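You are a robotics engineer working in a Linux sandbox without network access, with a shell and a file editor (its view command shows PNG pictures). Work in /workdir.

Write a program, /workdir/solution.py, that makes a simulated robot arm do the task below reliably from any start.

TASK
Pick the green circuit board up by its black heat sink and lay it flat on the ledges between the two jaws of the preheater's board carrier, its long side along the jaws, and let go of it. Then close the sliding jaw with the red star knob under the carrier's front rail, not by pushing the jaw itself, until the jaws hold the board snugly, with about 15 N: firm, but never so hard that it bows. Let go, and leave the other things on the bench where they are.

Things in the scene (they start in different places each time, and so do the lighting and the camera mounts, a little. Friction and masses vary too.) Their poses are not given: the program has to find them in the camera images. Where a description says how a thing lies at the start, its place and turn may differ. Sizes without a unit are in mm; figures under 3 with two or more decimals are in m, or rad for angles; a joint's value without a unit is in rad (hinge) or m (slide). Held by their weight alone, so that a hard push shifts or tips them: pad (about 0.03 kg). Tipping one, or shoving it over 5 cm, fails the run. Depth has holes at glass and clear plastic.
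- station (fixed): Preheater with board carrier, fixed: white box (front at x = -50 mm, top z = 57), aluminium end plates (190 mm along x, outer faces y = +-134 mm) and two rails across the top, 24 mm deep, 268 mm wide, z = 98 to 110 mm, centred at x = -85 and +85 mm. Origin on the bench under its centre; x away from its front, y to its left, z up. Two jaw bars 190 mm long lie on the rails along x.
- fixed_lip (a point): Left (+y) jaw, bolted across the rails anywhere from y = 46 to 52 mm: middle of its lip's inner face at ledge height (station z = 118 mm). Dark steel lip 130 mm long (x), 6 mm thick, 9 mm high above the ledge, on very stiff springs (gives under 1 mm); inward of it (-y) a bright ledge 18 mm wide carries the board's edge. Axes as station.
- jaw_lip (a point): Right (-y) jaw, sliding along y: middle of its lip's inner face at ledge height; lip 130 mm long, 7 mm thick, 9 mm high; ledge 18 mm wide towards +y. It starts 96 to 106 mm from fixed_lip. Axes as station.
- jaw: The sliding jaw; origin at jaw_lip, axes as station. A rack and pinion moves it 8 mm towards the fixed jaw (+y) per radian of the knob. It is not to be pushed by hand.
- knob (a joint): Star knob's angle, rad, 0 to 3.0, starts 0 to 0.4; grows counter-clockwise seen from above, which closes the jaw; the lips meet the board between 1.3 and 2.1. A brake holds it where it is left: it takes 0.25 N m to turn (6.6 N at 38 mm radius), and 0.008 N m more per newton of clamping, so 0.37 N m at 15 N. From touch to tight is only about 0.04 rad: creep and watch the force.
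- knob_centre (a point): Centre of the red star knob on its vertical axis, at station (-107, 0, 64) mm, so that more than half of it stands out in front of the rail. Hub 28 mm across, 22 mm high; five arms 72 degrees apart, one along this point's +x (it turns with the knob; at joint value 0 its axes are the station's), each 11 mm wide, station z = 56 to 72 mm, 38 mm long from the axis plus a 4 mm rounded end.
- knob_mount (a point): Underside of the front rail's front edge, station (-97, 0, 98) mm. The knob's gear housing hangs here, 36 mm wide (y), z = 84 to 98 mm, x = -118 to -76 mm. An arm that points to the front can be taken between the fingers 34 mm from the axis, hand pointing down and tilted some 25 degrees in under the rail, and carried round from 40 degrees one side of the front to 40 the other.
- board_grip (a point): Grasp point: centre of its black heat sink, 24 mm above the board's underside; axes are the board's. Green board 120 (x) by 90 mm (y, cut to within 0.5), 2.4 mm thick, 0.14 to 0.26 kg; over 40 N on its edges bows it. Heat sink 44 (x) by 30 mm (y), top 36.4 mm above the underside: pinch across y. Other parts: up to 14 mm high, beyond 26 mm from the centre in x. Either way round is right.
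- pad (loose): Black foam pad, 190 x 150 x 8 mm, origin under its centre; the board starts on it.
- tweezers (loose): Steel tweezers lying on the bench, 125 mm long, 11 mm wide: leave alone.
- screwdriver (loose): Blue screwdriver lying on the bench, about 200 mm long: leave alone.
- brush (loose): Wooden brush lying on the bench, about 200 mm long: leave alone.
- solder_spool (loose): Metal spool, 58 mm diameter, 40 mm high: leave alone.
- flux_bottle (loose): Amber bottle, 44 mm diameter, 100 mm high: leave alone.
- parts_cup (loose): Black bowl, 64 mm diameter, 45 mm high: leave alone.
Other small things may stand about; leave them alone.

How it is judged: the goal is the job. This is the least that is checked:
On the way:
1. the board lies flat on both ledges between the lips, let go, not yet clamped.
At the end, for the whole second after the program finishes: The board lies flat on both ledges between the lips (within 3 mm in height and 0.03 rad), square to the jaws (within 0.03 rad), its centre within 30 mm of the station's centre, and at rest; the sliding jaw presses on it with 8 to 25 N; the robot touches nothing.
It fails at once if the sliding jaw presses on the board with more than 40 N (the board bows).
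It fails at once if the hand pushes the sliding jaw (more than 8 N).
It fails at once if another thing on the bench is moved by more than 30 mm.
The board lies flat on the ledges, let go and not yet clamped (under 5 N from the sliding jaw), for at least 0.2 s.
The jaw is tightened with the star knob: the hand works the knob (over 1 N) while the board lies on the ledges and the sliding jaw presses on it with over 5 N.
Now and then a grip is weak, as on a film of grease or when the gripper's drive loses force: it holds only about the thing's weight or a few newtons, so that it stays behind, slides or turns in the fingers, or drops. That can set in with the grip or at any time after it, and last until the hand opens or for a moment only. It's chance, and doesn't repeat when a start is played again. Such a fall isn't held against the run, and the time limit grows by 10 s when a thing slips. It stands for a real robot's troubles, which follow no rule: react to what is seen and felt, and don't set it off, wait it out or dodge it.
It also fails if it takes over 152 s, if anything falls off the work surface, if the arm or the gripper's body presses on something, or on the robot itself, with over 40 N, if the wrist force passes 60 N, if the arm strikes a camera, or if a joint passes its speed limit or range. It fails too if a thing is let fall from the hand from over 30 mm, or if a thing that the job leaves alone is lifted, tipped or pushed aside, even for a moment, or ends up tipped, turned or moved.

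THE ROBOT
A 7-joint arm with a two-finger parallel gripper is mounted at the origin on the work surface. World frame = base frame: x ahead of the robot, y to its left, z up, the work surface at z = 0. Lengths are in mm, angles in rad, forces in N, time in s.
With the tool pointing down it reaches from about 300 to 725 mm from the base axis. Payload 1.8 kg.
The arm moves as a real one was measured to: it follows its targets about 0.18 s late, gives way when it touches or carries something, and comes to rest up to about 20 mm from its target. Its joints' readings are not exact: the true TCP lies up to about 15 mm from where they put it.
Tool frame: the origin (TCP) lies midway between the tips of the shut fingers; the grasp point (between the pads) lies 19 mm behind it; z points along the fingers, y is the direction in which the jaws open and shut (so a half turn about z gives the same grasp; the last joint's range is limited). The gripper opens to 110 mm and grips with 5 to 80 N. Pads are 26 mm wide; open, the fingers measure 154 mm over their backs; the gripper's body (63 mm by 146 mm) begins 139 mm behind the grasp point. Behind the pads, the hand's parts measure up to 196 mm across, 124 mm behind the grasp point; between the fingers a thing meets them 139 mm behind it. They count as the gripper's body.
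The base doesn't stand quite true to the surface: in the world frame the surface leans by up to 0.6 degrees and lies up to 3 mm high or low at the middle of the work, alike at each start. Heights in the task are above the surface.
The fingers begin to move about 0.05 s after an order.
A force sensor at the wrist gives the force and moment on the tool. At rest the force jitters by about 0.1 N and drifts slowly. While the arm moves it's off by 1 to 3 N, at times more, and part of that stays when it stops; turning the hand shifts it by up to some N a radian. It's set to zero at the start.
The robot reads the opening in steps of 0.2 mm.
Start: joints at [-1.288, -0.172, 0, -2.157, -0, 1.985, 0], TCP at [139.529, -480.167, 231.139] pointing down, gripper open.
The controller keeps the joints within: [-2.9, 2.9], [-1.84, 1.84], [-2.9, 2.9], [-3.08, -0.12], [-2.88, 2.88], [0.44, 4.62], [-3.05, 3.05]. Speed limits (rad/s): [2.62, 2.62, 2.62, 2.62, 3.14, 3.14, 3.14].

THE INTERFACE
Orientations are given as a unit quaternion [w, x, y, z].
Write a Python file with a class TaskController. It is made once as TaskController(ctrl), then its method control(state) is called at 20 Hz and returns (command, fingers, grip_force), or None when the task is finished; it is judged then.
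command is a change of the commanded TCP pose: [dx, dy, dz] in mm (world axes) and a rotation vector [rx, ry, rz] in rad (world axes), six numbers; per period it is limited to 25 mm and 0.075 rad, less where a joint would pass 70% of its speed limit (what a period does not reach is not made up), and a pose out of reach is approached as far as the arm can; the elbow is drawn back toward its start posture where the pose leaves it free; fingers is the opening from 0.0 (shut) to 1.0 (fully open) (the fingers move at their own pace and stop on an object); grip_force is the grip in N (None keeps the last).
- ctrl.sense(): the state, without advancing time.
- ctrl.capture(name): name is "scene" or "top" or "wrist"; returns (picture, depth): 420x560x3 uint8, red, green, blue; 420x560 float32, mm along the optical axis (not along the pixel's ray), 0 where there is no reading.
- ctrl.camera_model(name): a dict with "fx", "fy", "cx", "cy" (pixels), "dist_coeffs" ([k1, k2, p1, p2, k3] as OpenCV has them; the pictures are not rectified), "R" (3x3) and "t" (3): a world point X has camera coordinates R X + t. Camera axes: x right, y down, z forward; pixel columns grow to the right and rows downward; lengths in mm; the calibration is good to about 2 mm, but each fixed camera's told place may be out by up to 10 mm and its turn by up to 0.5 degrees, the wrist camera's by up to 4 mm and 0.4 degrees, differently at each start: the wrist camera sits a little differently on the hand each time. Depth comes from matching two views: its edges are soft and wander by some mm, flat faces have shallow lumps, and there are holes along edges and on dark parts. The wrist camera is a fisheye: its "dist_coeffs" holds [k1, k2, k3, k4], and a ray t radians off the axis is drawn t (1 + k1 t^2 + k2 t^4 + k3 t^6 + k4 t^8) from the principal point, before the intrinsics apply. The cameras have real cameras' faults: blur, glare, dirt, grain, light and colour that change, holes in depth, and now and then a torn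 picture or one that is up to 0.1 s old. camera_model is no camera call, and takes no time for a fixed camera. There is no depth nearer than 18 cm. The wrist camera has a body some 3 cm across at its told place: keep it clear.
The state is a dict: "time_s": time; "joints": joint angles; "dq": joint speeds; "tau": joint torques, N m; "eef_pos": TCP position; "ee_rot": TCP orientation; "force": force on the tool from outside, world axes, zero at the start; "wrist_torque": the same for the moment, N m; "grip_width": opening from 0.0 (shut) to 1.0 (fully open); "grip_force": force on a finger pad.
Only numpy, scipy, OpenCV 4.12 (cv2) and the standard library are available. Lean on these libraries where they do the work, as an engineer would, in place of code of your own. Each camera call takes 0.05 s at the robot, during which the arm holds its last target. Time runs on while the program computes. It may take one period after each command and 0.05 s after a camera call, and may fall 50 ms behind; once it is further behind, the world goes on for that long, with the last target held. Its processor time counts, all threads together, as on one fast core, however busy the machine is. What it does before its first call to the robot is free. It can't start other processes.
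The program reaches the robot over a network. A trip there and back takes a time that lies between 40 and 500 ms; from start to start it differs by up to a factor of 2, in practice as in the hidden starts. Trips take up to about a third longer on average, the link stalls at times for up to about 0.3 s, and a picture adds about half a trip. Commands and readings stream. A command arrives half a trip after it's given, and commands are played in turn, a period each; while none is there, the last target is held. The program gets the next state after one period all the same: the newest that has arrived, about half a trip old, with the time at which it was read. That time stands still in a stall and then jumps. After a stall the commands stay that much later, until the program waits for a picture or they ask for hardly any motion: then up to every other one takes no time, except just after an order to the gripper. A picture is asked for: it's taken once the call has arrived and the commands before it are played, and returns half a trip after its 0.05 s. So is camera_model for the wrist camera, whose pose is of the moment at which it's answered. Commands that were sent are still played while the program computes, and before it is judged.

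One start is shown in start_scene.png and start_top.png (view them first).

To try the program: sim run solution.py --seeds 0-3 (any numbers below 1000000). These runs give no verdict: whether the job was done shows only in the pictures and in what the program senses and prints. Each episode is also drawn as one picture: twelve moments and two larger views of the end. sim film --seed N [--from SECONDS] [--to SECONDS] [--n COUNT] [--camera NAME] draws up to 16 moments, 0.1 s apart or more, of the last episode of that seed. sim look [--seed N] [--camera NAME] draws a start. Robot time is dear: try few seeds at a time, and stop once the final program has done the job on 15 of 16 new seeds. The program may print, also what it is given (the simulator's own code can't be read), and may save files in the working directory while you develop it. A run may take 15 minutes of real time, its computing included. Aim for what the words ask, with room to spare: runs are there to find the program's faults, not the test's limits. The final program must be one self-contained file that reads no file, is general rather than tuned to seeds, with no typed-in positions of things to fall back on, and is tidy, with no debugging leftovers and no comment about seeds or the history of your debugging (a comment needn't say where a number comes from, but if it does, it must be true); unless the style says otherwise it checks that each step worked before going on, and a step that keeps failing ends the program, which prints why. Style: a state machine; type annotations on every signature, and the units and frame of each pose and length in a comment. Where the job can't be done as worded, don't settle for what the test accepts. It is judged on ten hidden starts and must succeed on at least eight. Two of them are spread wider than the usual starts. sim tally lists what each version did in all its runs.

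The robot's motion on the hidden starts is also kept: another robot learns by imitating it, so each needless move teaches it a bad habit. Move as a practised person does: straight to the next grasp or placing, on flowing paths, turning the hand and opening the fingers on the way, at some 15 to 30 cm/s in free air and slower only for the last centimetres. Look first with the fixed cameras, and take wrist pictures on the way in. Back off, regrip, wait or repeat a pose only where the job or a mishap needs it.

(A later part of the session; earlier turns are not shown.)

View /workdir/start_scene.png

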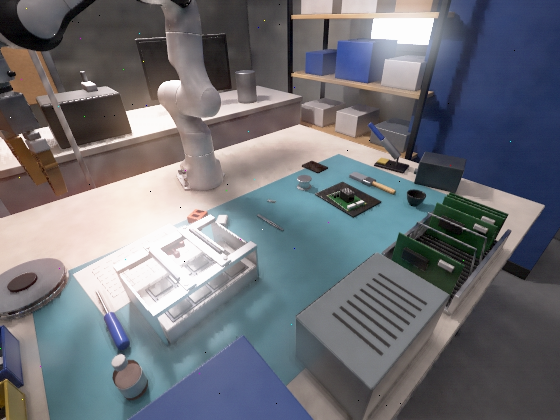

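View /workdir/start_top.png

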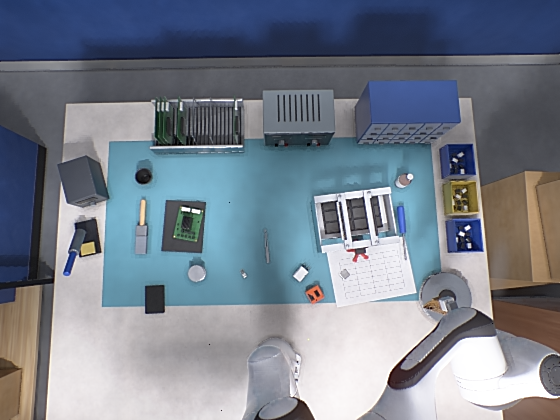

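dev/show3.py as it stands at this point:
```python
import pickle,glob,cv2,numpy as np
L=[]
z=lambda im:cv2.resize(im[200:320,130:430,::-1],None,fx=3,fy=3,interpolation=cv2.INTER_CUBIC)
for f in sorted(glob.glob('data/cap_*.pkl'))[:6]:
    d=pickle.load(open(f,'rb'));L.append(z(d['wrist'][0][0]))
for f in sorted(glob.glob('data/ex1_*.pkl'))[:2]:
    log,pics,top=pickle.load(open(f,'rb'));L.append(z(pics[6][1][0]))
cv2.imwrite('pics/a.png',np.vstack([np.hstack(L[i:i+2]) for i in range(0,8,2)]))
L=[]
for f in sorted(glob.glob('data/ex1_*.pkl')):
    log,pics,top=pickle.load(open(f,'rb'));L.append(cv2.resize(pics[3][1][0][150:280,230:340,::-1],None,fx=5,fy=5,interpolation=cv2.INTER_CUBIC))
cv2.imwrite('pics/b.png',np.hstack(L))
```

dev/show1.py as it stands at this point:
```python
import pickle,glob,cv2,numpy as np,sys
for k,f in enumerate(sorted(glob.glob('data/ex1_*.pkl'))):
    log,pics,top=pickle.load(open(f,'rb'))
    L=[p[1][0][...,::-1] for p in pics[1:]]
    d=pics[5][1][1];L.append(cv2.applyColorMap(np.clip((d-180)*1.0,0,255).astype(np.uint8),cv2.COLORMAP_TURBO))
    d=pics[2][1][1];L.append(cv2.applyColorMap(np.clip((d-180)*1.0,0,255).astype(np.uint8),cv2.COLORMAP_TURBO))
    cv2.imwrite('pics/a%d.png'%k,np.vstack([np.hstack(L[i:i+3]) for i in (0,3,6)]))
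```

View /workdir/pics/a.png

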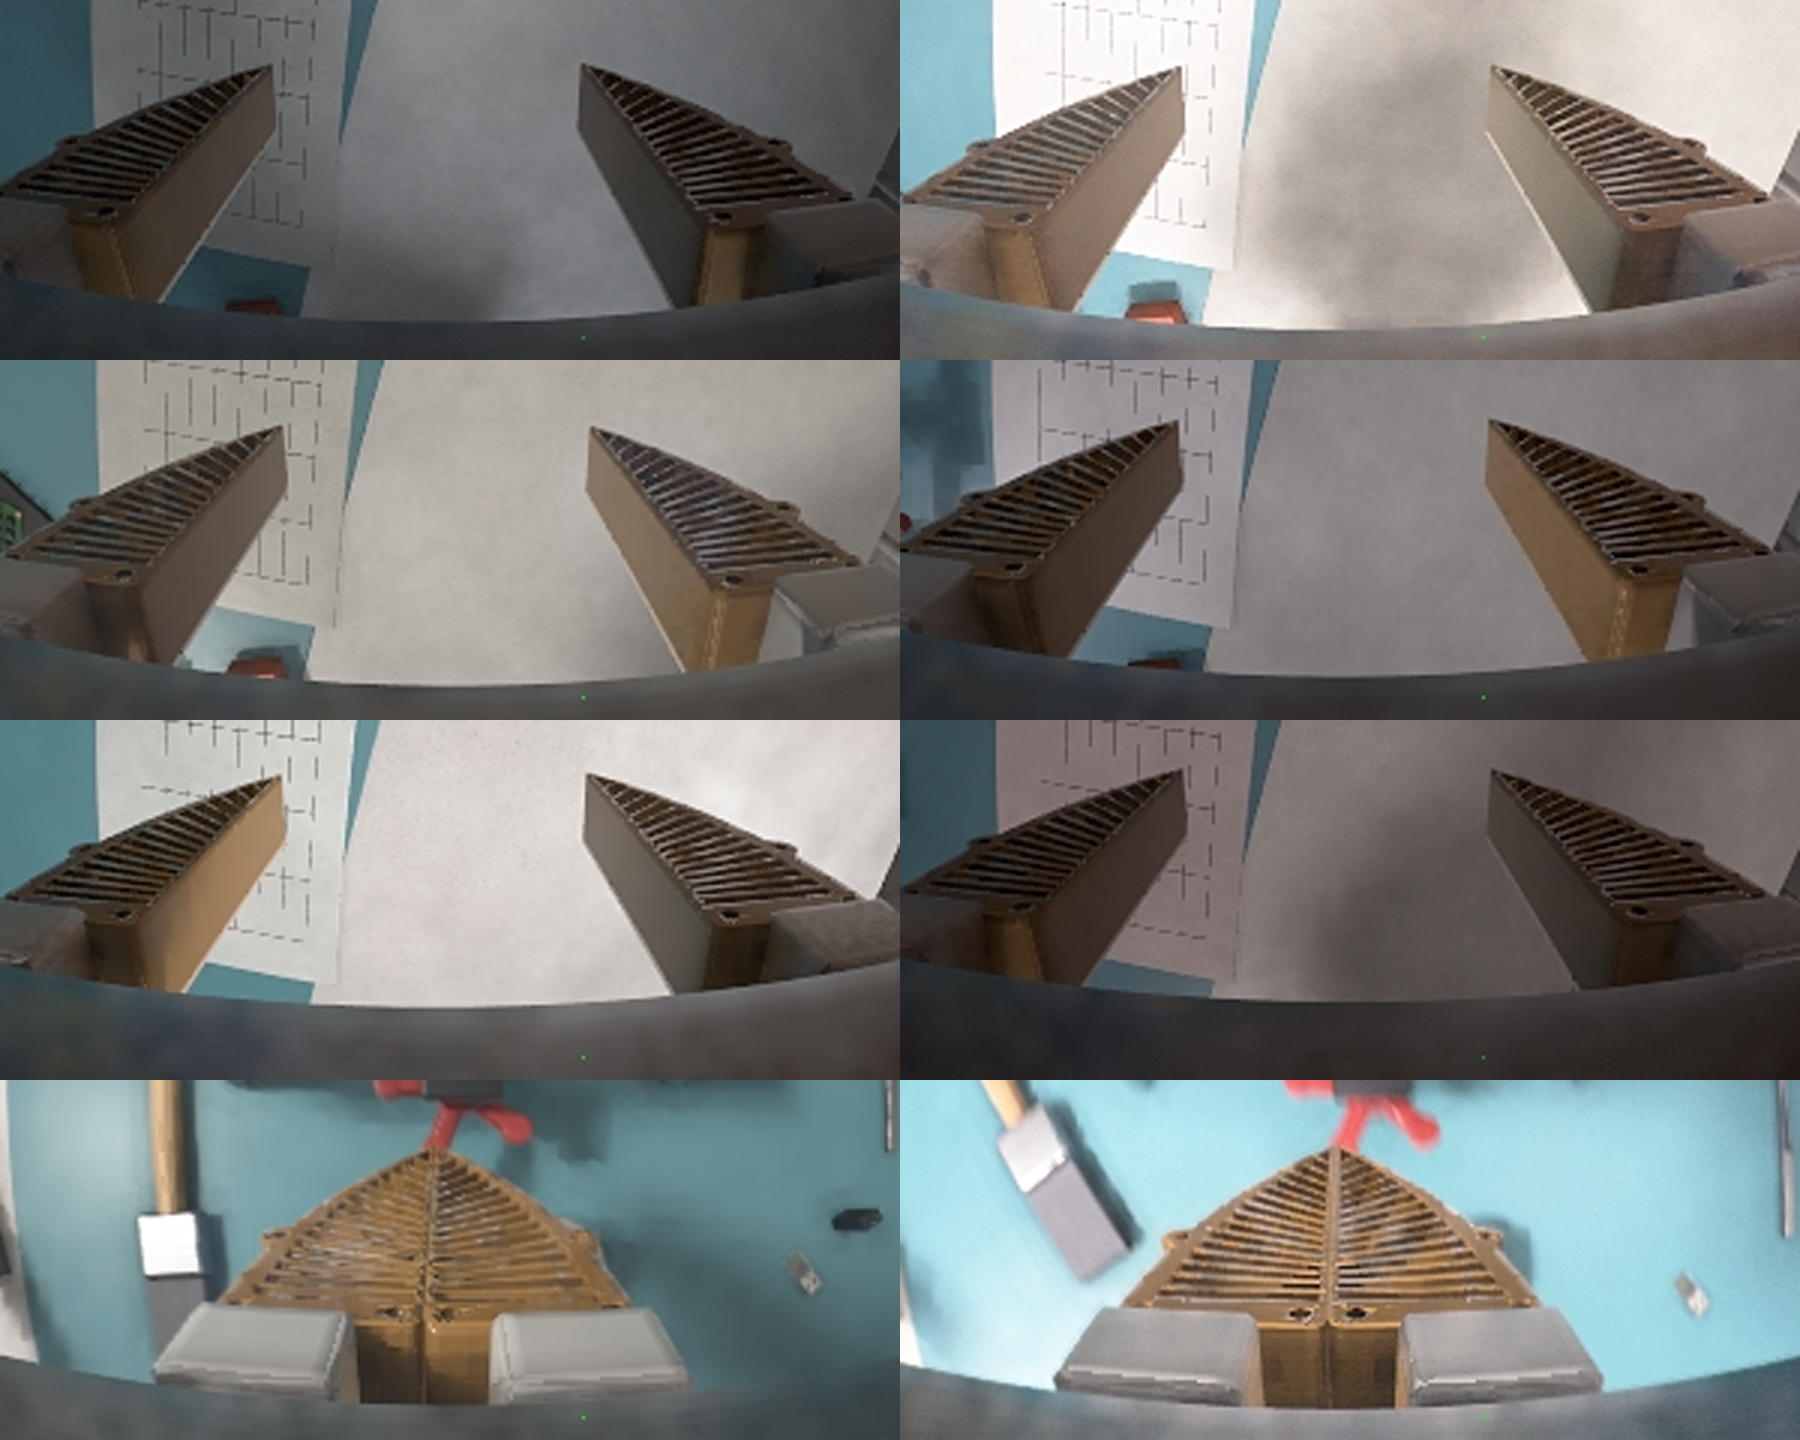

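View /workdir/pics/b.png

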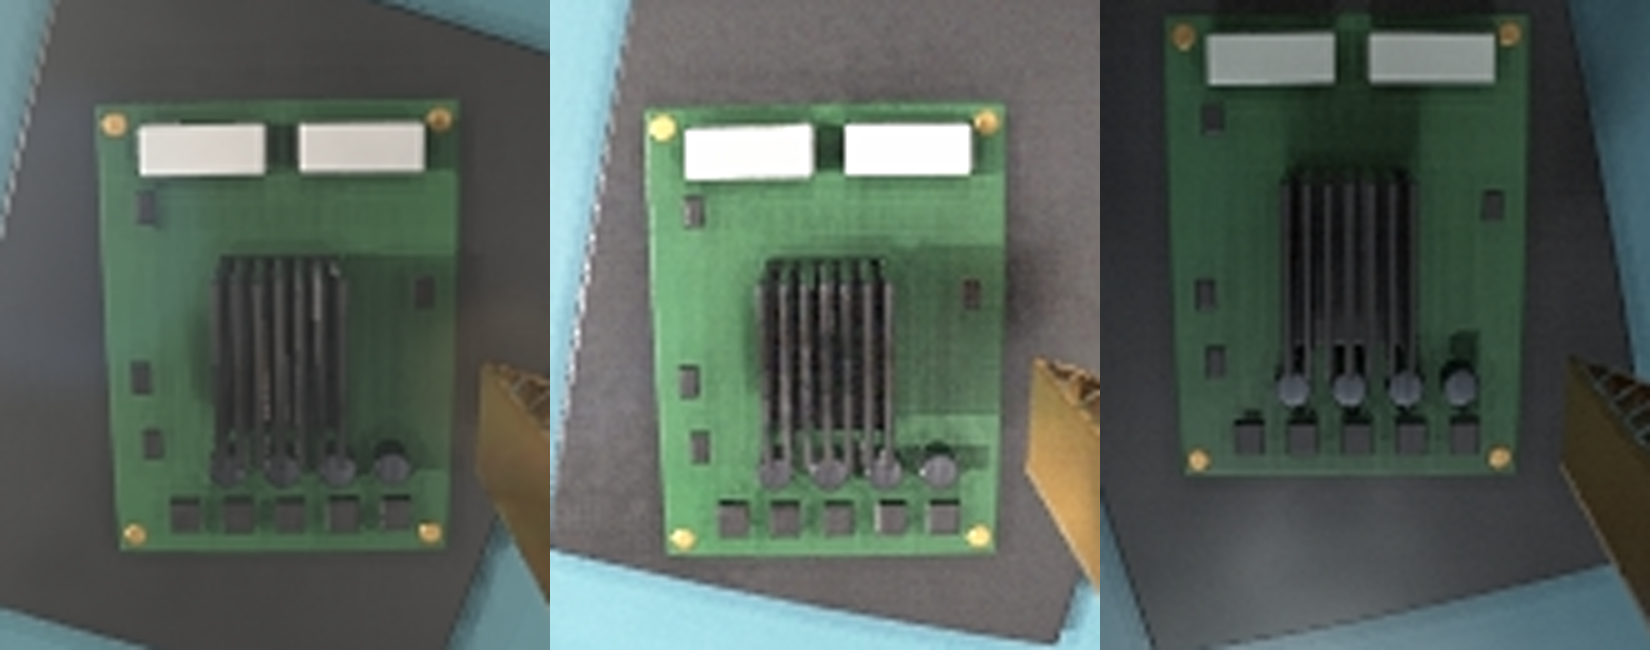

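```bash
cd /workdir; cat > dev/p1.py <<'E'
"""Lay the circuit board in the preheater's carrier and clamp it with the star knob.

Units: mm, rad, N, s; moments in N m. A pose is a 4x4 matrix (rotation, translation in mm).
Frames:
  world    the robot's base frame, as the joint readings put it
  tool     origin at the TCP, z along the fingers, y along the opening, camera on the +x side
  station  origin on the bench under the preheater's centre, x away from its front, z up
  board    origin at the centre of the board's underside, x along its long side, z up
The joint readings err by an amount that depends on the posture, so each target is measured
again with the wrist camera a few centimetres before it is reached.
"""
from __future__ import annotations

import math
from collections import deque
from collections.abc import Callable, Generator
from dataclasses import dataclass, replace
from enum import Enum, auto
from functools import cached_property
from typing import Any

import cv2
import numpy as np
from scipy import ndimage, optimize
from scipy.spatial.transform import Rotation

Array = np.ndarray
Pose = np.ndarray

# Board: lengths in mm, board frame.
BOARD_HALF_LENGTH, BOARD_HALF_WIDTH, BOARD_THICKNESS = 60.0, 45.0, 2.4
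SINK_HALF_LENGTH, SINK_HALF_WIDTH, SINK_TOP = 22.0, 15.0, 36.4

# Station: lengths in mm, station frame.
RAIL_INNER_X, RAIL_OUTER_X, RAIL_END_Y, RAIL_TOP = 73.0, 97.0, 134.0, 110.0
LEDGE_Z, LEDGE_WIDTH, LIP_HEIGHT = 118.0, 18.0, 9.0
FIXED_LIP_Y, JAW_LIP_Y = 49.0, -53.0    # middle of each lip's range at the start
KNOB_X, KNOB_TOP = -107.0, 72.0
ARM_END_RADIUS, ARM_END_SIZE = 34.0, 7.5    # knob axis to an arm's round end; that end's radius
ARM_PITCH = 2 * math.pi / 5                 # rad between the knob's arms
JAW_PER_RAD = 8.0                           # mm of jaw travel per rad of the knob

# Hand: lengths in mm, tool frame.
FINGER_HALF_WIDTH = 13.0    # along x
FULL_OPENING = 110.0


# ---------------------------------------------------------------------------------- geometry

def pose(position: Any = (0, 0, 0), rotvec: Any = (0, 0, 0)) -> Pose:
    """Pose from a position (mm) and a rotation vector (rad), both in the parent frame."""
    matrix = np.eye(4)
    matrix[:3, :3] = cv2.Rodrigues(np.asarray(rotvec, float))[0]
    matrix[:3, 3] = position
    return matrix


def moved(start: Pose, change: Array) -> Pose:
    """`start` shifted by change[:3] (mm) and turned in place by change[3:] (rad), world axes."""
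    result = pose(rotvec=change[3:]) @ start
    result[:3, 3] = start[:3, 3] + change[:3]
    return result


def difference(end: Pose, start: Pose) -> Array:
    """The change (mm, rad; world axes) for which moved(start, change) is `end`."""
    turn = Rotation.from_matrix(end[:3, :3] @ start[:3, :3].T).as_rotvec()
    return np.r_[end[:3, 3] - start[:3, 3], turn]


def apply(frame: Pose, points: Any) -> Array:
    """Points (mm) given in `frame`, expressed in its parent frame."""
    return np.asarray(points, float) @ frame[:3, :3].T + frame[:3, 3]


def inverse(frame: Pose) -> Pose:
    return np.linalg.inv(frame)


def yaw_of(frame: Pose) -> float:
    """Heading (rad) of the frame's x axis about its parent's z axis."""
    return math.atan2(frame[1, 0], frame[0, 0])


def tilt_of(frame: Pose) -> float:
    """Angle (rad) between the frame's z axis and its parent's."""
    return math.acos(min(1.0, frame[2, 2]))


def facing(board: Pose, heading: float) -> Pose:
    """The board's pose, or that pose half turned, whichever is nearer to `heading` (rad)."""
    if math.cos(yaw_of(board) - heading) >= 0:
        return board
    return board @ pose(rotvec=(0, 0, math.pi))


def fit_plane(points: Array, tolerances: tuple[float, ...]) -> Array:
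    """(a, b, c) of z = a x + b y + c (mm), dropping outliers beyond each tolerance in turn."""
    design = np.c_[points[:, :2], np.ones(len(points))]
    keep = np.ones(len(points), bool)
    for tolerance in (*tolerances, math.inf):
        plane = np.linalg.lstsq(design[keep], points[keep, 2], rcond=None)[0]
        keep = np.abs(design @ plane - points[:, 2]) < tolerance
    return plane


# -------------------------------------------------------------------------------- perception

class Lens:
    """A camera's intrinsics: projection, and the ray of each pixel."""

    def __init__(self, model: dict[str, Any], shape: tuple[int, int]) -> None:
        self.matrix = np.array([[model["fx"], 0, model["cx"]], [0, model["fy"], model["cy"]],
                                [0, 0, 1]])
        self.distortion = np.asarray(model["dist_coeffs"], float)
        self.library = cv2.fisheye if len(self.distortion) == 4 else cv2
        pixels = np.indices(shape)[::-1].reshape(2, -1).T.astype(float)
        slopes = self.library.undistortPoints(pixels[:, None].copy(), self.matrix, self.distortion)
        # Camera frame, scaled to z = 1.
        self.rays = np.dstack([slopes.reshape(*shape, 2), np.ones(shape)]).astype(np.float32)

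    def project(self, points: Array) -> Array:
        """Pixels (column, row) of points in the camera frame (mm)."""
        pixels, _ = self.library.projectPoints(points.reshape(-1, 1, 3), np.zeros(3), np.zeros(3),
                                               self.matrix, self.distortion)
        return pixels.reshape(*points.shape[:-1], 2)


class View:
    """One picture with its depth, and the measures of colour that the task needs."""

    def __init__(self, picture: Array, depth: Array, lens: Lens, camera: Pose) -> None:
        self.lens = lens
        self.camera = camera    # camera in world
        self.depth = depth      # mm along the optical axis
        red, green, blue = cv2.split(cv2.GaussianBlur(picture.astype(np.float32), (0, 0), 0.6))
        self.metal = red        # aluminium is bright in red; the mat and the heater are not
        self.green = green - np.maximum(red, blue)
        self.green_share = self.green / (green + 10)
        self.red_share = (red - np.maximum(green, blue)) / (red + 10)
        self.amber = red - blue
        self.hidden = np.zeros(depth.shape, np.uint8)

    def project(self, points: Array) -> Array:
        """Pixels (column, row) of points in the world frame (mm)."""
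        return self.lens.project(apply(inverse(self.camera), points))

    def hide(self, corners: Array) -> None:
        """Rule out the pixels behind the convex body with these corners (mm, world)."""
        share = np.linspace(0, 1, 5)[:, None, None, None]
        pixels = self.project((corners[:, None] * share + corners * (1 - share)).reshape(-1, 3))
        hull = cv2.convexHull(np.round(pixels).astype(np.int32))
        cv2.fillConvexPoly(self.hidden, hull, 1)

    @cached_property
    def points(self) -> Array:
        """Each pixel's point (mm, world); small holes are bridged, the others are NaN."""
        holes = self.depth <= 0
        gap, nearest = ndimage.distance_transform_edt(holes, return_indices=True)
        depth = np.where(gap <= 2, self.depth[tuple(nearest)], np.nan)
        return apply(self.camera, self.lens.rays * depth[..., None])

    @cached_property
    def bench(self) -> Array:
        """(a, b, c) of the work surface z = a x + b y + c (mm, world)."""
        points = self.points[::3, ::3].reshape(-1, 3)
        near = np.linalg.norm(points[:, :2] - self.camera[:2, 3], axis=1) < 500
        return fit_plane(points[near & (np.abs(points[:, 2]) < 35)], (15, 8, 5, 4))

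    @cached_property
    def heights(self) -> Array:
        """Each pixel's height above the work surface (mm)."""
        return self.points[..., 2] - self.points[..., :2] @ self.bench[:2] - self.bench[2]


def sample(image: Array, pixels: Array) -> Array:
    """The image interpolated at pixels (column, row)."""
    return ndimage.map_coordinates(image, [pixels[..., 1], pixels[..., 0]], order=1,
                                   mode="nearest")


@dataclass(frozen=True)
class Region:
    """Where to search for a thing."""
    centre: Array    # mm, world x and y
    reach: Array     # mm, half sizes along world x and y
    yaws: Array      # rad, world
    cell: float      # mm


def match_plan(points: Array, values: Array, shape: Callable[[Array, Array], Array],
               radius: float, region: Region) -> tuple[float, Pose]:
    """Correlate a plan view of valued points (mm, world) with shape(x, y), of `radius` (mm).

    Returns the best correlation and the shape's pose (world, z = 0).
    """
    half = math.ceil(radius / region.cell)
    extent = np.ceil(region.reach / region.cell).astype(int) + half
    bins = [c + (np.arange(-n, n + 2) - 0.5) * region.cell for c, n in zip(region.centre, extent)]
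    total, count = (cv2.GaussianBlur(np.histogram2d(*points[:, :2].T, bins, weights=w)[0],
                                     (0, 0), 0.7) for w in (values, None))
    plan = (total / (count + 0.05)).astype(np.float32)
    x, y = (np.indices((2 * half + 1,) * 2) - half) * region.cell
    best = (-1.0, pose())
    for yaw in region.yaws:
        c, s = math.cos(yaw), math.sin(yaw)
        template = shape(c * x + s * y, c * y - s * x).astype(np.float32)
        scores = cv2.matchTemplate(plan, template, cv2.TM_CCORR) / np.abs(template).sum()
        _, score, _, (column, row) = cv2.minMaxLoc(scores)
        if score > best[0]:
            place = region.centre + (np.array([row, column]) + half - extent) * region.cell
            best = (score, pose((*place, 0), (0, 0, yaw)))
    return best


def carrier_plan(x: Array, y: Array) -> Array:
    """Plan of the carrier (mm, station): positive on rails and jaws, negative beside them."""
    rails = (np.abs(x) > RAIL_INNER_X) & (np.abs(x) < RAIL_OUTER_X) & (np.abs(y) < RAIL_END_Y)
    jaws = (np.abs(x) < RAIL_OUTER_X) & (np.abs(np.abs(y) - 48) < 14)
    around = (np.abs(x) < RAIL_OUTER_X + 16) & (np.abs(y) < RAIL_END_Y + 16)
    return np.where(rails | jaws, 1.0, -0.5 * around)


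def board_plan(x: Array, y: Array) -> Array:
    """Plan of the board (mm, board): positive where it is green, negative around and on the sink."""
    board = (np.abs(x) < BOARD_HALF_LENGTH) & (np.abs(y) < BOARD_HALF_WIDTH)
    sink = (np.abs(x) < SINK_HALF_LENGTH) & (np.abs(y) < SINK_HALF_WIDTH)
    around = (np.abs(x) < BOARD_HALF_LENGTH + 16) & (np.abs(y) < BOARD_HALF_WIDTH + 16)
    return np.where(board & ~sink, 1.0, -1.0 * around)


def find_station(view: View, region: Region) -> Pose | None:
    """Rough pose (world) of the station, from the heights of its rails and jaws."""
    seen = (view.heights < LEDGE_Z + 20) & (view.hidden == 0)
    high = np.where(view.heights[seen] > RAIL_TOP - 18, 1.0, -1.0)
    score, station = match_plan(view.points[seen], high, carrier_plan, 190, region)
    station[2, 3] = view.bench @ (*station[:2, 3], 1)
    DEBUG['station_score'] = score
    return station if score > 0.2 else None


def find_board(view: View, region: Region, tilted: bool) -> Pose | None:
    """Rough pose (world) of the board, from its green face; level unless `tilted`."""
    seen = (view.heights < LEDGE_Z + 60) & (view.hidden == 0)
    points, green = view.points[seen], np.clip(view.green_share[seen] / 0.15, 0, 1)
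    score, board = match_plan(points, green, board_plan, 98, region)
    local = apply(inverse(board), points[green > 0.5])
    face = local[board_plan(local[:, 0], local[:, 1]) > 0]
    DEBUG['board_score'] = score
    if score < 0.12 or len(face) < 50:
        return None
    a, b, z = fit_plane(face, (15, 8, 5)) if tilted else (0, 0, np.median(face[:, 2]))
    return board @ pose((0, 0, z - BOARD_THICKNESS), (math.atan(b), -math.atan(a), 0))


def pieces(start: Any, end: Any, inward: Any, count: int) -> Array:
    """An edge cut into `count` pieces: each one's two ends and a point on its bright side (mm)."""
    cuts = np.linspace(start, end, count + 1)
    return np.stack([cuts[:-1], cuts[1:], (cuts[:-1] + cuts[1:]) / 2 + inward], axis=1)


def find_edges(view: View, channel: Array, edges: Array, reach: float) -> tuple[Array, ...]:
    """Search `reach` pixels to each side of the edge pieces (mm, world) for a step in `channel`.

    Returns each piece's found pixel, its normal in the picture and a weight from 0 to 1.
    """
    start, end, inner = view.project(edges).transpose(1, 0, 2)
    middle, along = (start + end) / 2, end - start
    normal = along[:, ::-1] * (1, -1) / np.linalg.norm(along, axis=1, keepdims=True)
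    normal *= np.sign(np.sum(normal * (inner - middle), axis=1, keepdims=True))
    across = np.arange(-reach, reach + 0.1, 0.25)
    grid = (middle[:, None, None] + across[:, None, None] * normal[:, None, None]
            + np.linspace(-0.5, 0.5, 9)[:, None] * along[:, None, None])
    slope = ndimage.gaussian_filter1d(sample(channel, grid).mean(axis=2), 2, order=1,
                                      mode="nearest")
    peak = np.argmax(slope * (1 - 0.4 * (across / reach) ** 2), axis=1)
    visible = ~sample(view.hidden, grid).any(axis=(1, 2))
    strength = slope[np.arange(len(peak)), peak].clip(0) * visible
    typical = np.median(strength[visible]) if visible.any() else 0.0
    weight = np.minimum(strength / max(typical, 0.3), 1.0)
    return middle + across[peak, None] * normal, normal, weight


def fit_edges(view: View, channel: Array, model: Callable[[Array], Array], spread: Array,
              reaches: tuple[float, ...], extra: Callable[[Array], Array] | None = None
              ) -> tuple[Array, Array]:
    """Fit parameters, of expected size `spread`, so that model's edge pieces meet the picture's.

    `extra` adds residuals in units of their standard deviation. Returns the parameters and,
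    for each piece, whether it was found where the fit puts it.
    """
    def misses(x: Array) -> Array:
        middles = view.project(model(x)[:, :2]).mean(axis=1)
        return np.sum((middles - found) * normal, axis=1)

    def residuals(x: Array) -> Array:
        return np.concatenate([misses(x) * weight / 0.4, x / spread, extra(x) if extra else []])

    x = np.zeros(len(spread))
    for reach in reaches:
        found, normal, weight = find_edges(view, channel, model(x), reach)
        x = optimize.least_squares(residuals, x, x_scale=spread, loss="cauchy", ftol=1e-3,
                                   f_scale=reach / 1.5, max_nfev=12).x
    DEBUG['edges'] = (view.project(model(x)[:, :2]), found, weight, misses(x))
    return x, (np.abs(misses(x)) < 1.0) & (weight > 0.25)


@dataclass(frozen=True)
class Station:
    frame: Pose                      # station in world
    fixed_lip: float = FIXED_LIP_Y   # mm, station y
    jaw_lip: float = JAW_LIP_Y       # mm, station y


def fit_station(view: View, guess: Station, with_ledges: bool) -> Station | None:
    """The station's exact pose from its rails' edges; `with_ledges`, the lips' places too."""
    eye = apply(inverse(guess.frame), view.camera[:3, 3])
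    rails = []
    for side in (-1, 1):
        for x, outward in ((side * RAIL_OUTER_X, side), (side * RAIL_INNER_X, -side)):
            if (eye[0] - x) * outward < 0:    # an edge whose flank is out of sight is sharp
                rails += [pieces((x, y0, RAIL_TOP), (x, y1, RAIL_TOP), (-outward, 0, 0), 4)
                          for y0, y1 in ((-124, -78), (-22, 22), (78, 124))]
        for y in (-RAIL_END_Y, RAIL_END_Y):
            rails.append(pieces((side * (RAIL_INNER_X + 3), y, RAIL_TOP),
                                (side * (RAIL_OUTER_X - 3), y, RAIL_TOP), (0, -np.sign(y), 0), 3))
    ledges = [pieces((-70, y, LEDGE_Z - 2), (70, y, LEDGE_Z - 2), (0, np.sign(y), 0), 14)
              for y in (guess.fixed_lip - LEDGE_WIDTH, guess.jaw_lip + LEDGE_WIDTH)]
    rails = np.concatenate(rails)
    pivot = pose((0, 0, LEDGE_Z))

    def frame(x: Array) -> Pose:
        return guess.frame @ pivot @ pose(x[:3], x[3:6]) @ inverse(pivot)

    def model(x: Array) -> Array:
        shifted = [ledge + (0, shift, 0) for ledge, shift in zip(ledges, x[6:])]
        return apply(frame(x), np.concatenate([rails, *shifted]))

    spread = np.array([5, 5, 5, 0.015, 0.015, 0.04] + [4, 4] * with_ledges)
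    x, met = fit_edges(view, view.metal, model, spread, (7, 4, 2.5))
    DEBUG['station_met'] = (met[:len(rails)].sum(), len(rails), met[len(rails):].sum())
    if met[:len(rails)].sum() < 14:
        return None
    if not with_ledges:
        return replace(guess, frame=frame(x))
    if met[len(rails):].reshape(2, -1).sum(axis=1).min() < 3:
        return None
    return Station(frame(x), guess.fixed_lip + x[6], guess.jaw_lip + x[7])


def fit_board(view: View, guess: Pose) -> Pose | None:
    """The board's exact pose (world) from its outline and the depth of its green face."""
    corners = np.array([(1, 1), (1, -1), (-1, -1), (-1, 1), (1, 1)])
    corners = np.c_[corners * (BOARD_HALF_LENGTH, BOARD_HALF_WIDTH), [BOARD_THICKNESS] * 5]
    outline = np.concatenate([pieces(a, b, -(a + b) * (0.01, 0.01, 0), 12)[1:-1]
                              for a, b in zip(corners, corners[1:])])
    local = apply(inverse(guess), view.points[(view.green_share > 0.1) & (view.hidden == 0)])
    face = local[(np.abs(local) < (BOARD_HALF_LENGTH - 4, BOARD_HALF_WIDTH - 4, 20)).all(axis=1)]
    if len(face) < 200:
        return None
    face = face[::len(face) // 200]

    def model(x: Array) -> Array:
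        return apply(guess @ pose(x[:3], x[3:]), outline)

    def off_face(x: Array) -> Array:
        """Depth may be off as a whole by more than it is lumpy, so its mean counts for little."""
        height = apply(inverse(pose(x[:3], x[3:])), face)[:, 2] - BOARD_THICKNESS
        DEBUG['board_depth'] = np.median(height), height.std()
        return np.r_[(height - np.median(height)) / 5, np.median(height) / 2]

    spread = np.array([6, 6, 6, 0.06, 0.06, 0.08])
    x, met = fit_edges(view, view.green, model, spread, (8, 4, 2.5), off_face)
    DEBUG['board_met'] = met.reshape(4, -1).sum(axis=1)
    if np.sort(met.reshape(4, -1).sum(axis=1))[1] < 3:    # three sides must be seen
        return None
    return guess @ pose(x[:3], x[3:])


def find_knob_arm(view: View, station: Pose) -> float | None:
    """Bearing (rad, counter-clockwise from the station's front) of the arm to be pushed.

    That is the arm with the most room ahead of it that the fingers can still get behind.
    """
    first = -0.75
    bearings = first + np.arange(0, ARM_PITCH, 0.01)
    along, aside = np.meshgrid(np.linspace(22, 39, 8), np.linspace(-6, 6, 7))
    scores = np.zeros(len(bearings))
    for arm in (-1, 0, 1):
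        angle = (bearings + arm * ARM_PITCH)[:, None]
        x = KNOB_X - along.ravel() * np.cos(angle) + aside.ravel() * np.sin(angle)
        y = -along.ravel() * np.sin(angle) - aside.ravel() * np.cos(angle)
        pixels = view.project(apply(station, np.dstack([x, y, np.full_like(x, KNOB_TOP - 6)])))
        scores += np.clip(sample(view.red_share, pixels) / 0.25, 0, 1).mean(axis=1)
    DEBUG['knob'] = scores.max(), scores.min()
    if scores.max() - scores.min() < 0.6:
        return None
    excess = np.clip(scores - (scores.max() + scores.min()) / 2, 0, None)
    phase = np.angle(np.sum(excess * np.exp(5j * bearings))) / 5
    return first + (phase - first) % ARM_PITCH
E
cat > dev/tv.py <<'E'
import pickle,glob,sys,time
DEBUG={}
exec(open('dev/p1.py').read().replace('from __future__ import annotations',''))
np.set_printoptions(precision=3,suppress=True,linewidth=170)
cam=lambda m:inverse(np.r_[np.c_[m['R'],m['t']],[[0,0,0,1]]])
def d6(T): return np.r_[T[:3,3],Rotation.from_matrix(T[:3,:3]).as_rotvec()]
def overlay(im,box=(170,60,220,220),k=3):
    x,y,w,h=box;o=cv2.resize(im[y:y+h,x:x+w,::-1],None,fx=k,fy=k,interpolation=cv2.INTER_CUBIC)
    P=lambda p:tuple(int(v) for v in ((p-(x,y)+.5)*k-.5)*16)
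    for e,f,wt,m in zip(*DEBUG['edges']):
        cv2.line(o,P(e[0]),P(e[1]),(0,255,255),1,cv2.LINE_AA,4)
        if wt>0: cv2.circle(o,P(f),24,(255,0,0) if abs(m)<1 and wt>.25 else (0,0,255),-1,cv2.LINE_AA,4)
    return o
RS=Region(np.array([520,0.]),np.array([240,480.]),np.arange(-1,1.01,.05),5)
RB=Region(np.array([520,0.]),np.array([240,480.]),np.arange(-1.57,1.57,.08),4)
if __name__=='__main__':
  for f in sorted(glob.glob('data/cap_*.pkl')):
    d=pickle.load(open(f,'rb'));(im,dp),m=d['top'];t=time.time()
    v=View(im,dp,Lens(m,dp.shape),cam(m));S=find_station(v,RS);B=find_board(v,RB,False);print(d6(S),d6(B),DEBUG['station_score'],DEBUG['board_score'],time.time()-t)
  rows=[]
  for f in sorted(glob.glob('data/ex1_*.pkl')):
    log,pics,(im,dp,m)=pickle.load(open(f,'rb'))
    v=View(im,dp,Lens(m,dp.shape),cam(m));S=find_station(v,RS);B=find_board(v,RB,False);print('top',d6(S),d6(B))
    lens=Lens(pics[0][2],dp.shape);row=[]
    for tag,(im,dp),m,t1,t2 in pics[1:]:
        t=time.time();v=View(im,dp,lens,cam(m))
        if tag[0]=='b':
            b=find_board(v,Region(B[:2,3],np.array([50,50.]),yaw_of(B)+np.arange(-.3,.31,.05),3),True);b2=fit_board(v,b)
            print(tag,d6(b),d6(b2),DEBUG['board_met'],np.array(DEBUG['board_depth']),v.bench,'%.2f %.2f'%(DEBUG['board_score'],time.time()-t))
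        else:
            s=find_station(v,Region(S[:2,3],np.array([40,40.]),yaw_of(S)+np.arange(-.1,.11,.025),3));s2=fit_station(v,Station(s),True)
            print(tag,d6(s),d6(s2.frame),np.array([s2.fixed_lip,s2.jaw_lip]),np.array(DEBUG['station_met']),find_knob_arm(v,s2.frame),np.array(DEBUG['knob']),'%.2f %.2f'%(DEBUG['station_score'],time.time()-t))
        if tag in('b110','s-100','k110'): row.append(overlay(im))
    rows.append(np.hstack(row))
  cv2.imwrite('pics/a.png',np.vstack(rows))
E
python3 dev/tv.py
```

View /workdir/pics/a.png

```text
[ 630.    -160.      -2.817    0.       0.       0.2  ] [576.    308.      4.175   0.      0.     -0.29 ] 0.646934986114502 0.32384634017944336 0.5293710231781006
[580.    275.      0.248   0.      0.     -0.2  ] [536.   -88.    11.04   0.     0.     0.43] 0.6543579697608948 0.3204389810562134 0.48091959953308105
[565.    300.      7.201   0.      0.     -0.15 ] [ 540.    -192.      19.007    0.       0.      -0.21 ] 0.6295071840286255 0.32334622740745544 0.28601741790771484
[ 595.    -275.      11.508    0.       0.       0.05 ] [532.    192.     10.645   0.      0.     -0.45 ] 0.6570421457290649 0.33191749453544617 0.2918970584869385
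[570.    280.    -13.283   0.      0.     -0.2  ] [504.    -88.     -2.339   0.      0.      0.27 ] 0.6458337903022766 0.33971983194351196 0.30649304389953613
[ 625.    -255.       1.115    0.       0.      -0.1  ] [612.    240.      4.959   0.      0.     -0.37 ] 0.6475289463996887 0.23846372961997986 0.3749046325683594
[455.    245.      4.567   0.      0.     -0.05 ] [ 540.    -124.      20.816    0.       0.      -0.29 ] 0.6785774230957031 0.31015828251838684 0.4554877281188965
[ 580.   -300.     13.78    0.      0.     -0.1 ] [572.    316.     16.774   0.      0.      0.59 ] 0.6454898118972778 0.3337322771549225 0.40650391578674316
top [565.    300.      7.201   0.      0.     -0.15 ] [ 540.    -192.      19.007    0.       0.      -0.21 ]
b200 [ 543.    -213.      13.301   -0.039   -0.005   -0.11 ] [ 544.787 -211.778   16.781   -0.042    0.006   -0.068] [10 10 10 10] [-3.57   2.356] [ 0.011 -0.041 -8.8  ] 0.33 0.20
b110 [ 534.    -207.     -22.471   -0.037   -0.001   -0.16 ] [ 535.602 -209.152  -19.713   -0.041    0.009   -0.077] [10 10 10 10] [-2.44   2.356] [ -0.002  -0.031 -35.034] 0.33 0.34
b60 [ 537.    -207.      13.443   -0.044   -0.008   -0.11 ] [ 537.77  -208.728   13.556   -0.045    0.004   -0.079] [10 10 10 10] [-0.012  1.821] [ 0.009 -0.04  -7.027] 0.33 0.29
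s-100 [565.    294.      3.562   0.      0.     -0.175] [562.521 292.579   4.256  -0.012   0.033  -0.169] [ 47.7   -53.528] [33 36 27] -0.29064279277205546 [1.925 0.   ] 0.57 0.19
s0 [580.    297.     -3.863   0.      0.     -0.175] [578.815 292.789  -3.163  -0.005  -0.011  -0.162] [ 50.59  -51.232] [26 36 27] -0.35459452967036365 [1.438 0.012] 0.56 0.20
k150 [544.    291.      7.612   0.      0.     -0.15 ] [551.23  288.955   8.321  -0.015  -0.061  -0.162] [ 49.25  -52.074] [35 36 26] -0.3447736550258055 [2.666 0.009] 0.51 0.20
k110 [559.    297.    -17.769   0.      0.     -0.15 ] [560.849 293.693 -18.006  -0.009  -0.009  -0.157] [ 49.452 -52.175] [34 36 28] -0.3412702955787009 [2.778 0.098] 0.50 0.19
top [580.    275.      0.248   0.      0.     -0.2  ] [536.   -88.    11.04   0.     0.     0.43]
b200 [ 545.    -100.      15.727   -0.039   -0.003    0.43 ] [545.446 -99.818  17.408  -0.041   0.013   0.442] [10 10 10 10] [-1.759  2.594] [ 0.013 -0.03  -1.547] 0.35 0.18
b110 [536.    -97.    -20.859  -0.029   0.013   0.43 ] [535.893 -98.011 -20.947  -0.031   0.02    0.433] [10 10 10 10] [0.119 2.074] [ -0.001  -0.022 -29.816] 0.35 0.20
b60 [539.    -97.     15.267  -0.037  -0.002   0.43 ] [539.275 -98.043  14.263  -0.038   0.004   0.43 ] [10 10 10 10] [1.104 2.476] [ 0.012 -0.028 -1.132] 0.35 0.19
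s-100 [580.    269.      7.164   0.      0.     -0.2  ] [582.764 265.969   5.383  -0.008  -0.013  -0.206] [ 50.735 -52.041] [36 36 28] -0.3909233235414905 [1.889 0.   ] 0.56 0.17
s0 [616.    266.     -9.495   0.      0.     -0.2  ] [609.232 264.914  -5.542  -0.004   0.051  -0.187] [ 50.214 -52.087] [22 36 28] -0.3502262294022201 [1.053 0.085] 0.54 0.17
k150 [556.    263.     13.533   0.      0.     -0.2  ] [566.976 257.919  11.905  -0.018  -0.065  -0.187] [ 50.058 -53.285] [32 36 28] -0.38992865241323155 [2.643 0.008] 0.49 0.17
k110 [574.    272.    -10.594   0.      0.     -0.175] [575.821 269.786 -13.039  -0.007  -0.005  -0.18 ] [ 50.52  -53.123] [33 36 28] -0.39661237507133645 [2.786 0.195] 0.49 0.16
top [ 630.    -160.      -2.817    0.       0.       0.2  ] [576.    308.      4.175   0.      0.     -0.29 ]
b200 [606.    284.     12.525  -0.025  -0.037  -0.29 ] [607.362 283.702  12.909  -0.025  -0.032  -0.291] [10 10 10 10] [-0.235  2.637] [ 0.028 -0.028 -3.7  ] 0.33 0.18
b110 [600.    284.    -19.049  -0.019  -0.023  -0.29 ] [599.758 284.893 -18.959  -0.025  -0.017  -0.29 ] [10 10 10 10] [-0.187  2.11 ] [  0.019  -0.023 -30.765] 0.32 0.18
b60 [600.    287.     12.242  -0.02   -0.03   -0.29 ] [599.524 286.182  11.556  -0.018  -0.024  -0.288] [10 10 10 10] [0.733 1.741] [ 0.026 -0.022 -4.264] 0.34 0.19
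s-100 [ 630.    -184.       9.161    0.       0.       0.2  ] [ 632.513 -187.689    6.88    -0.029   -0.004    0.189] [ 51.217 -53.026] [36 36 28] -0.45224687224593163 [1.851 0.   ] 0.55 0.18
s0 [ 672.    -184.      -3.894    0.       0.       0.2  ] [ 669.472 -184.871   -1.146   -0.024    0.016    0.181] [ 50.859 -52.716] [22 36 28] -0.424685319663278 [1.256 0.   ] 0.50 0.19
k150 [ 606.    -166.      11.835    0.       0.       0.2  ] [ 614.289 -169.129   10.337   -0.027   -0.049    0.186] [ 51.601 -53.016] [23 36 28] -0.4435446023299625 [2.511 0.027] 0.49 0.21
k110 [ 630.    -172.     -16.187    0.       0.       0.175] [ 633.481 -177.533  -20.475   -0.037    0.039    0.187] [ 52.274 -52.678] [17 36 28] -0.4423584489316821 [2.198 0.238] 0.49 0.25
```

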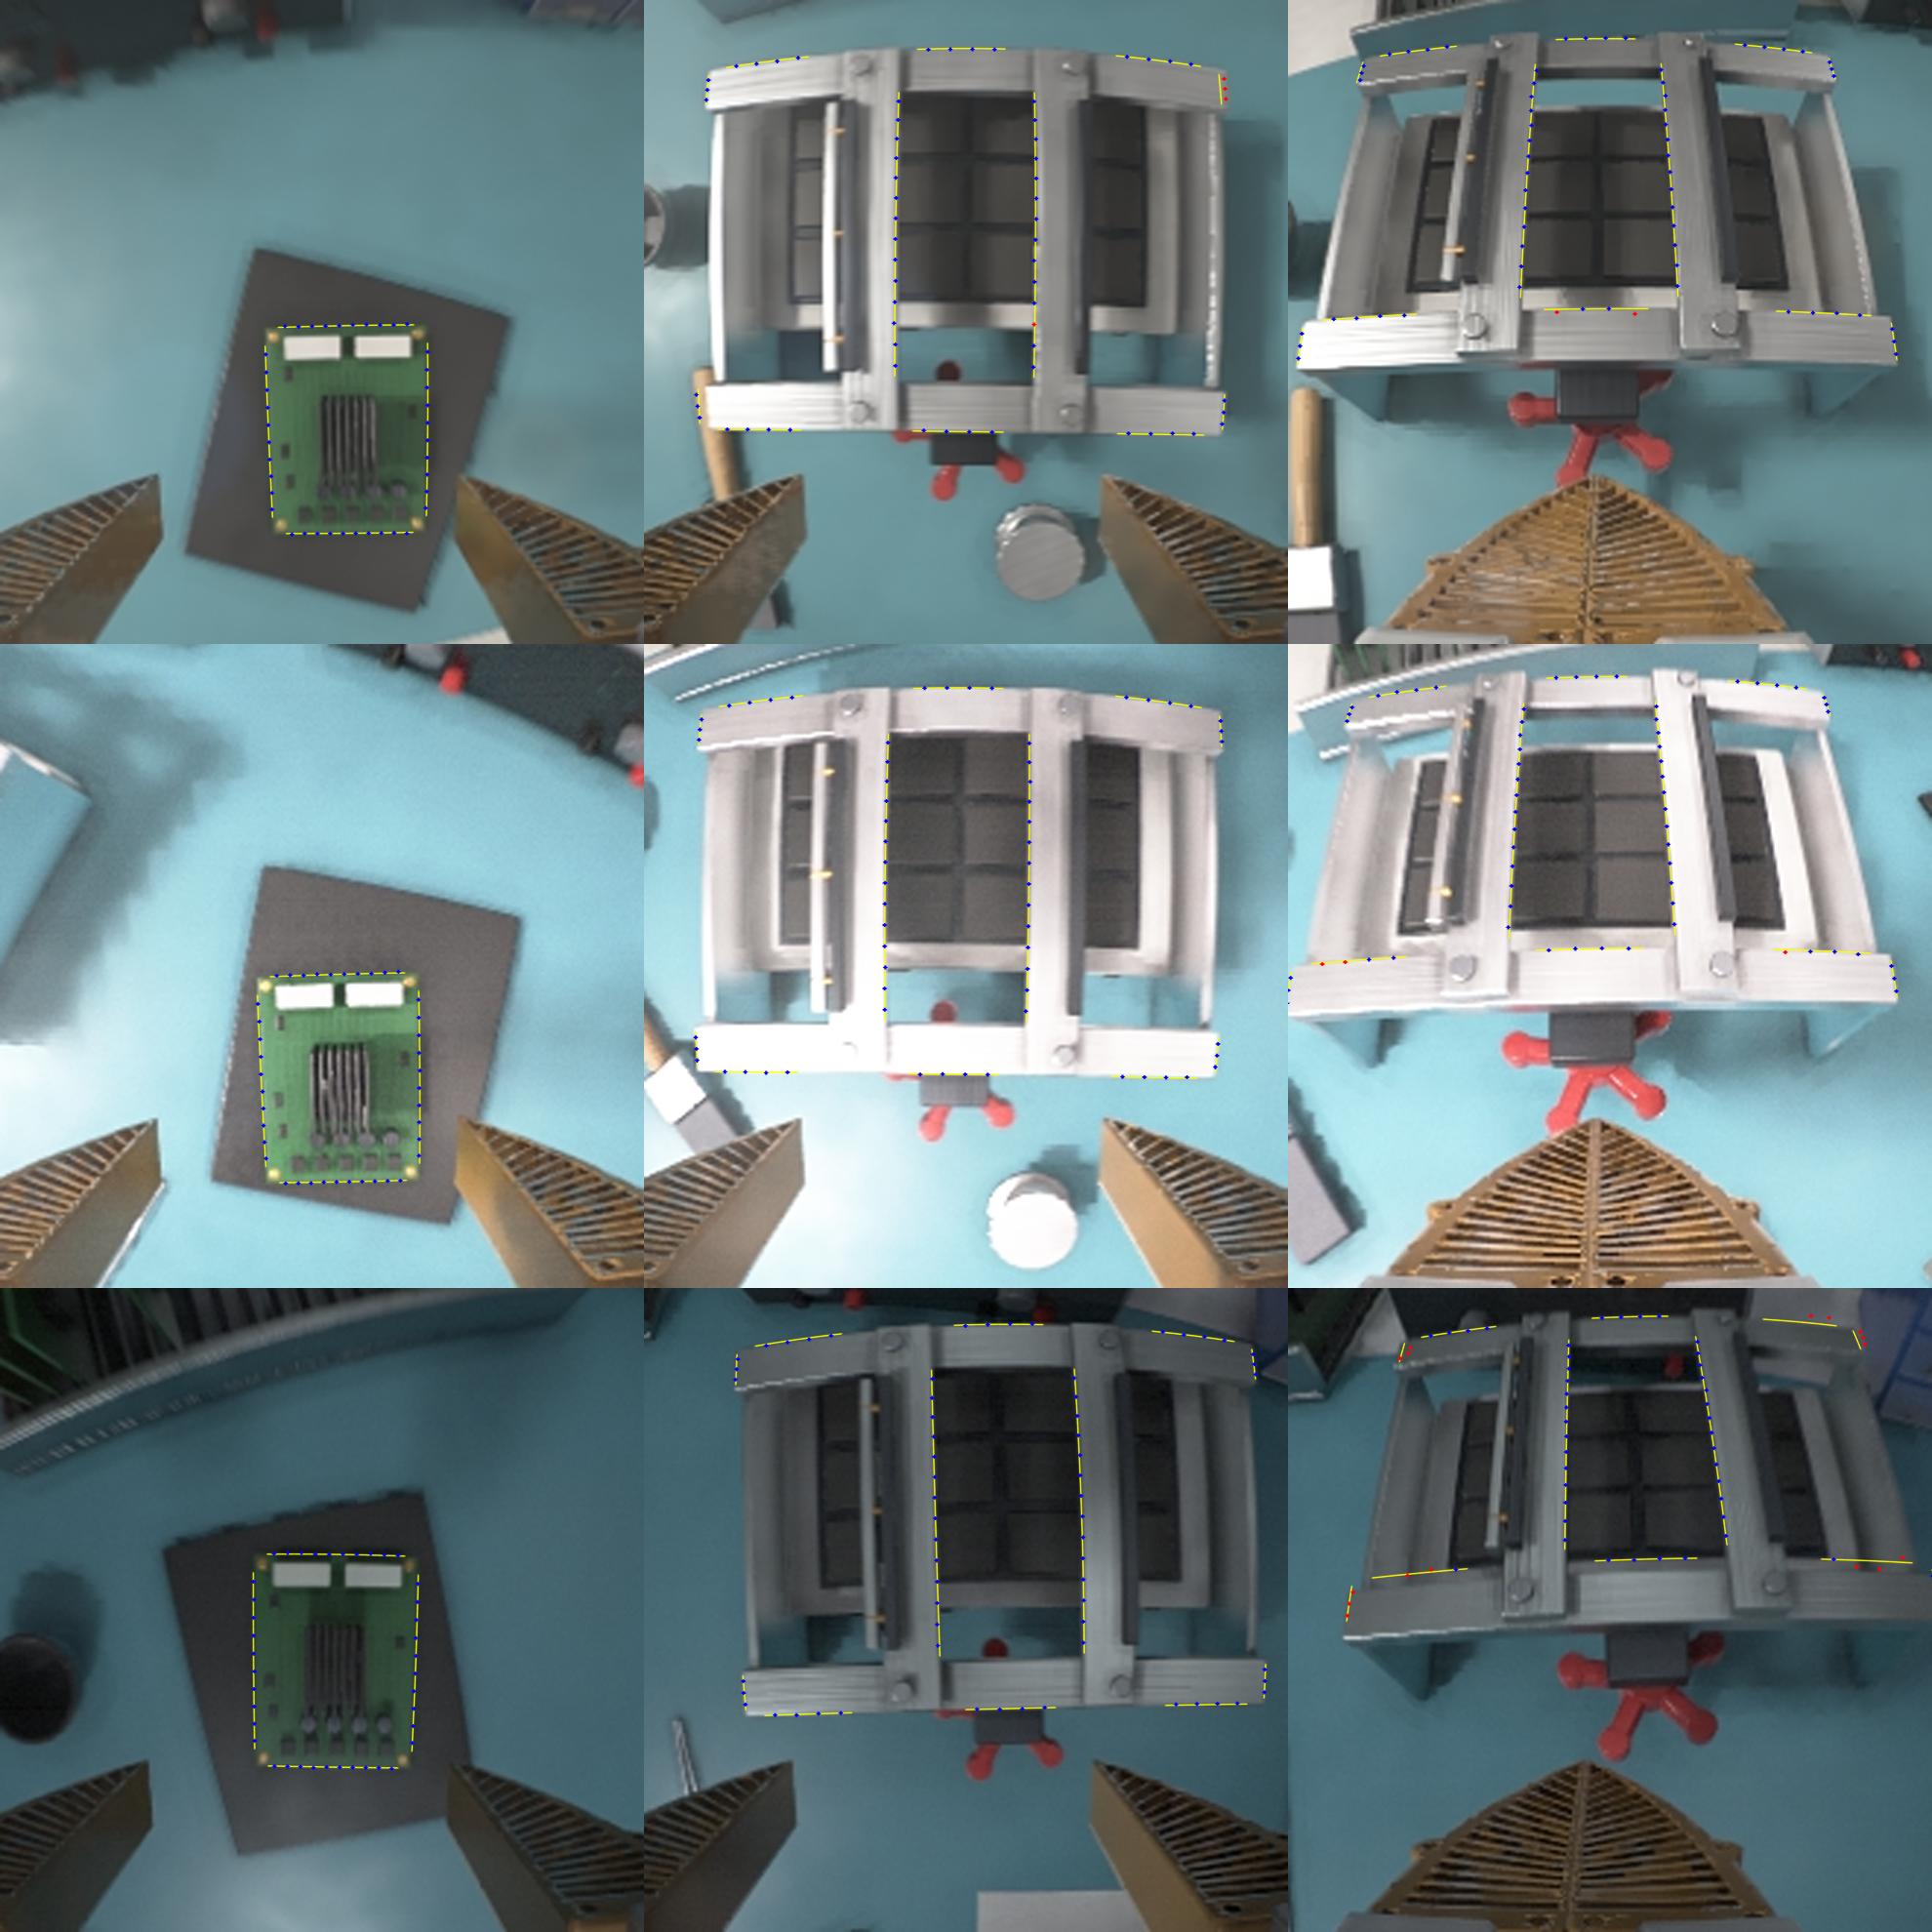

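```bash
cd /workdir; python3 - <<'E'
s=open('dev/p1.py').read()
s=s.replace('''    station[2, 3] = view.bench @ (*station[:2, 3], 1)
''','''    station[2, 3] = view.bench @ (*station[:2, 3], 1)
''')
s=s.replace('''def sample(image''','''    def level(self, pivot: Array) -> Array:
        """Turn the camera about `pivot` (mm, world) until the bench is level; the turn (rad)."""
        turn = np.array([-self.bench[1], self.bench[0], 0])
        change = pose(pivot, turn) @ pose(-pivot)
        height = apply(change, (*pivot[:2], self.bench @ (*pivot[:2], 1)))[2]
        self.camera, self.points = change @ self.camera, apply(change, self.points)
        self.bench = np.array([0, 0, height])
        return turn


def sample(image''').replace('''self.bench[2]


    def level''','''self.bench[2]

    def level''')
s+='''

def find_fingertips(view: View, tool: Pose) -> Array | None:
    """Where the shut fingers' tips are seen (mm, tool frame): the error of the camera's mount."""
    backs = np.concatenate([
        pieces((FINGER_HALF_WIDTH, side * WEDGE[0], -5), (FINGER_HALF_WIDTH, side * WEDGE[1], -45),
               (0, -side, 0), 6) for side in (-1, 1)])

    def model(x: Array) -> Array:
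        return apply(tool, backs + (*x, 0))

    x, met = fit_edges(view, view.amber, model, np.array([4.0, 4.0]), (6, 3))
    return np.r_[x, 0] if met.reshape(2, -1).sum(axis=1).min() >= 3 else None
'''
s=s.replace("FULL_OPENING = 110.0","FULL_OPENING = 110.0\nWEDGE = (2.0, 13.0)    # a finger's thickness 5 mm and 45 mm behind its tip")
open('dev/p1.py','w').write(s)
E
cat > dev/tf.py <<'E'
import sys;sys.path.insert(0,'dev')
from tv import *
for f in sorted(glob.glob('data/ex1_*.pkl')):
    log,pics,(im,dp,m)=pickle.load(open(f,'rb'));lens=Lens(pics[0][2],dp.shape)
    for i in (0,6):
        tag,(im,dp),m,t1,t2=pics[i]
        T=pose(t2['eef_pos'],Rotation.from_quat(t2['ee_rot'],scalar_first=True).as_rotvec())
        v=View(im,dp,lens,inverse(T)@cam(m))
        if i==0:
            # tip edges with open fingers
            e=np.concatenate([pieces((-9,s*55,0),(9,s*55,0),(0,s,0),2) for s in(-1,1)]+[pieces((-13,s*55,-10),(-13,s*55,-70),(1,0,0),3) for s in(-1,1)])
            x,met=fit_edges(v,-v.metal,lambda x:e+x,np.array([9,9,9.]),(6,3));print('open',x,met)
            continue
        out=[]
        for s in(-1,1):
            zs=np.arange(-3,-70,-6.);e=np.concatenate([pieces((13,s*(1+.27*-z),z),(13,s*(1+.27*-(z-6)),z-6),(0,-s,0),1) for z in zs])
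            fnd,n,w=find_edges(v,v.amber,e,7)
            r=cv2.fisheye.undistortPoints(fnd[:,None].copy(),lens.matrix,lens.distortion)[:,0];r=np.c_[r,np.ones(len(r))]@v.camera[:3,:3].T
            C=v.camera[:3,3]+x*-1;P=C+r*((13-C[0])/r[:,:1]);print(P[:,1:].T.round(1))
E
python3 dev/tf.py
```

```text
open [-0.738  0.758  0.085] [ True  True  True  True  True  True  True  True  True  True]
[[ -4.3  -5.5  -7.   -9.2 -11.4 -13.7 -15.9 -18.1 -20.2 -22.4 -24.4 -26.4]
 [ -0.1  -7.9 -14.8 -18.9 -23.1 -27.6 -32.3 -37.1 -42.7 -47.8 -53.6 -59.5]]
[[  5.2   4.9   6.    8.   10.2  12.2  14.6  16.6  18.8  21.   22.5  24.3]
 [ 10.8  -3.7 -12.1 -17.1 -21.5 -26.8 -31.  -36.6 -41.7 -47.  -53.8 -60.2]]
open [-0.111  1.372 -4.077] [ True  True False  True  True  True  True  True  True  True]
[[ -3.5  -5.1  -7.5  -9.5 -11.7 -13.9 -16.1 -18.1 -20.3 -22.3 -24.3 -26.3]
 [ -3.8  -9.7 -12.9 -17.6 -21.8 -26.2 -30.8 -36.1 -41.  -46.6 -52.3 -58. ]]
[[  6.    6.    6.8   7.9   9.9  12.1  14.2  16.4  18.6  20.3  21.9  23.7]
 [ 18.2   4.8  -4.7 -13.2 -18.3 -23.  -27.8 -32.8 -38.  -44.3 -51.  -57.4]]
open [ 0.595 -2.95  -1.714] [ True  True  True  True  True  True  True  True  True  True]
[[ -3.8  -5.2  -6.4  -7.4  -9.  -11.2 -13.4 -15.6 -17.3 -19.1 -20.6 -18.7]
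 [ 10.7   3.   -5.4 -14.2 -20.7 -25.3 -30.1 -35.  -41.3 -47.5 -54.3 -68.7]]
[[  5.1   6.7   8.8  10.9  12.9  15.   17.1  19.3  21.4  23.3  25.4  27.2]
 [ -8.7 -14.6 -18.5 -22.6 -27.4 -31.8 -36.4 -41.2 -46.1 -51.6 -56.8 -63. ]]
```

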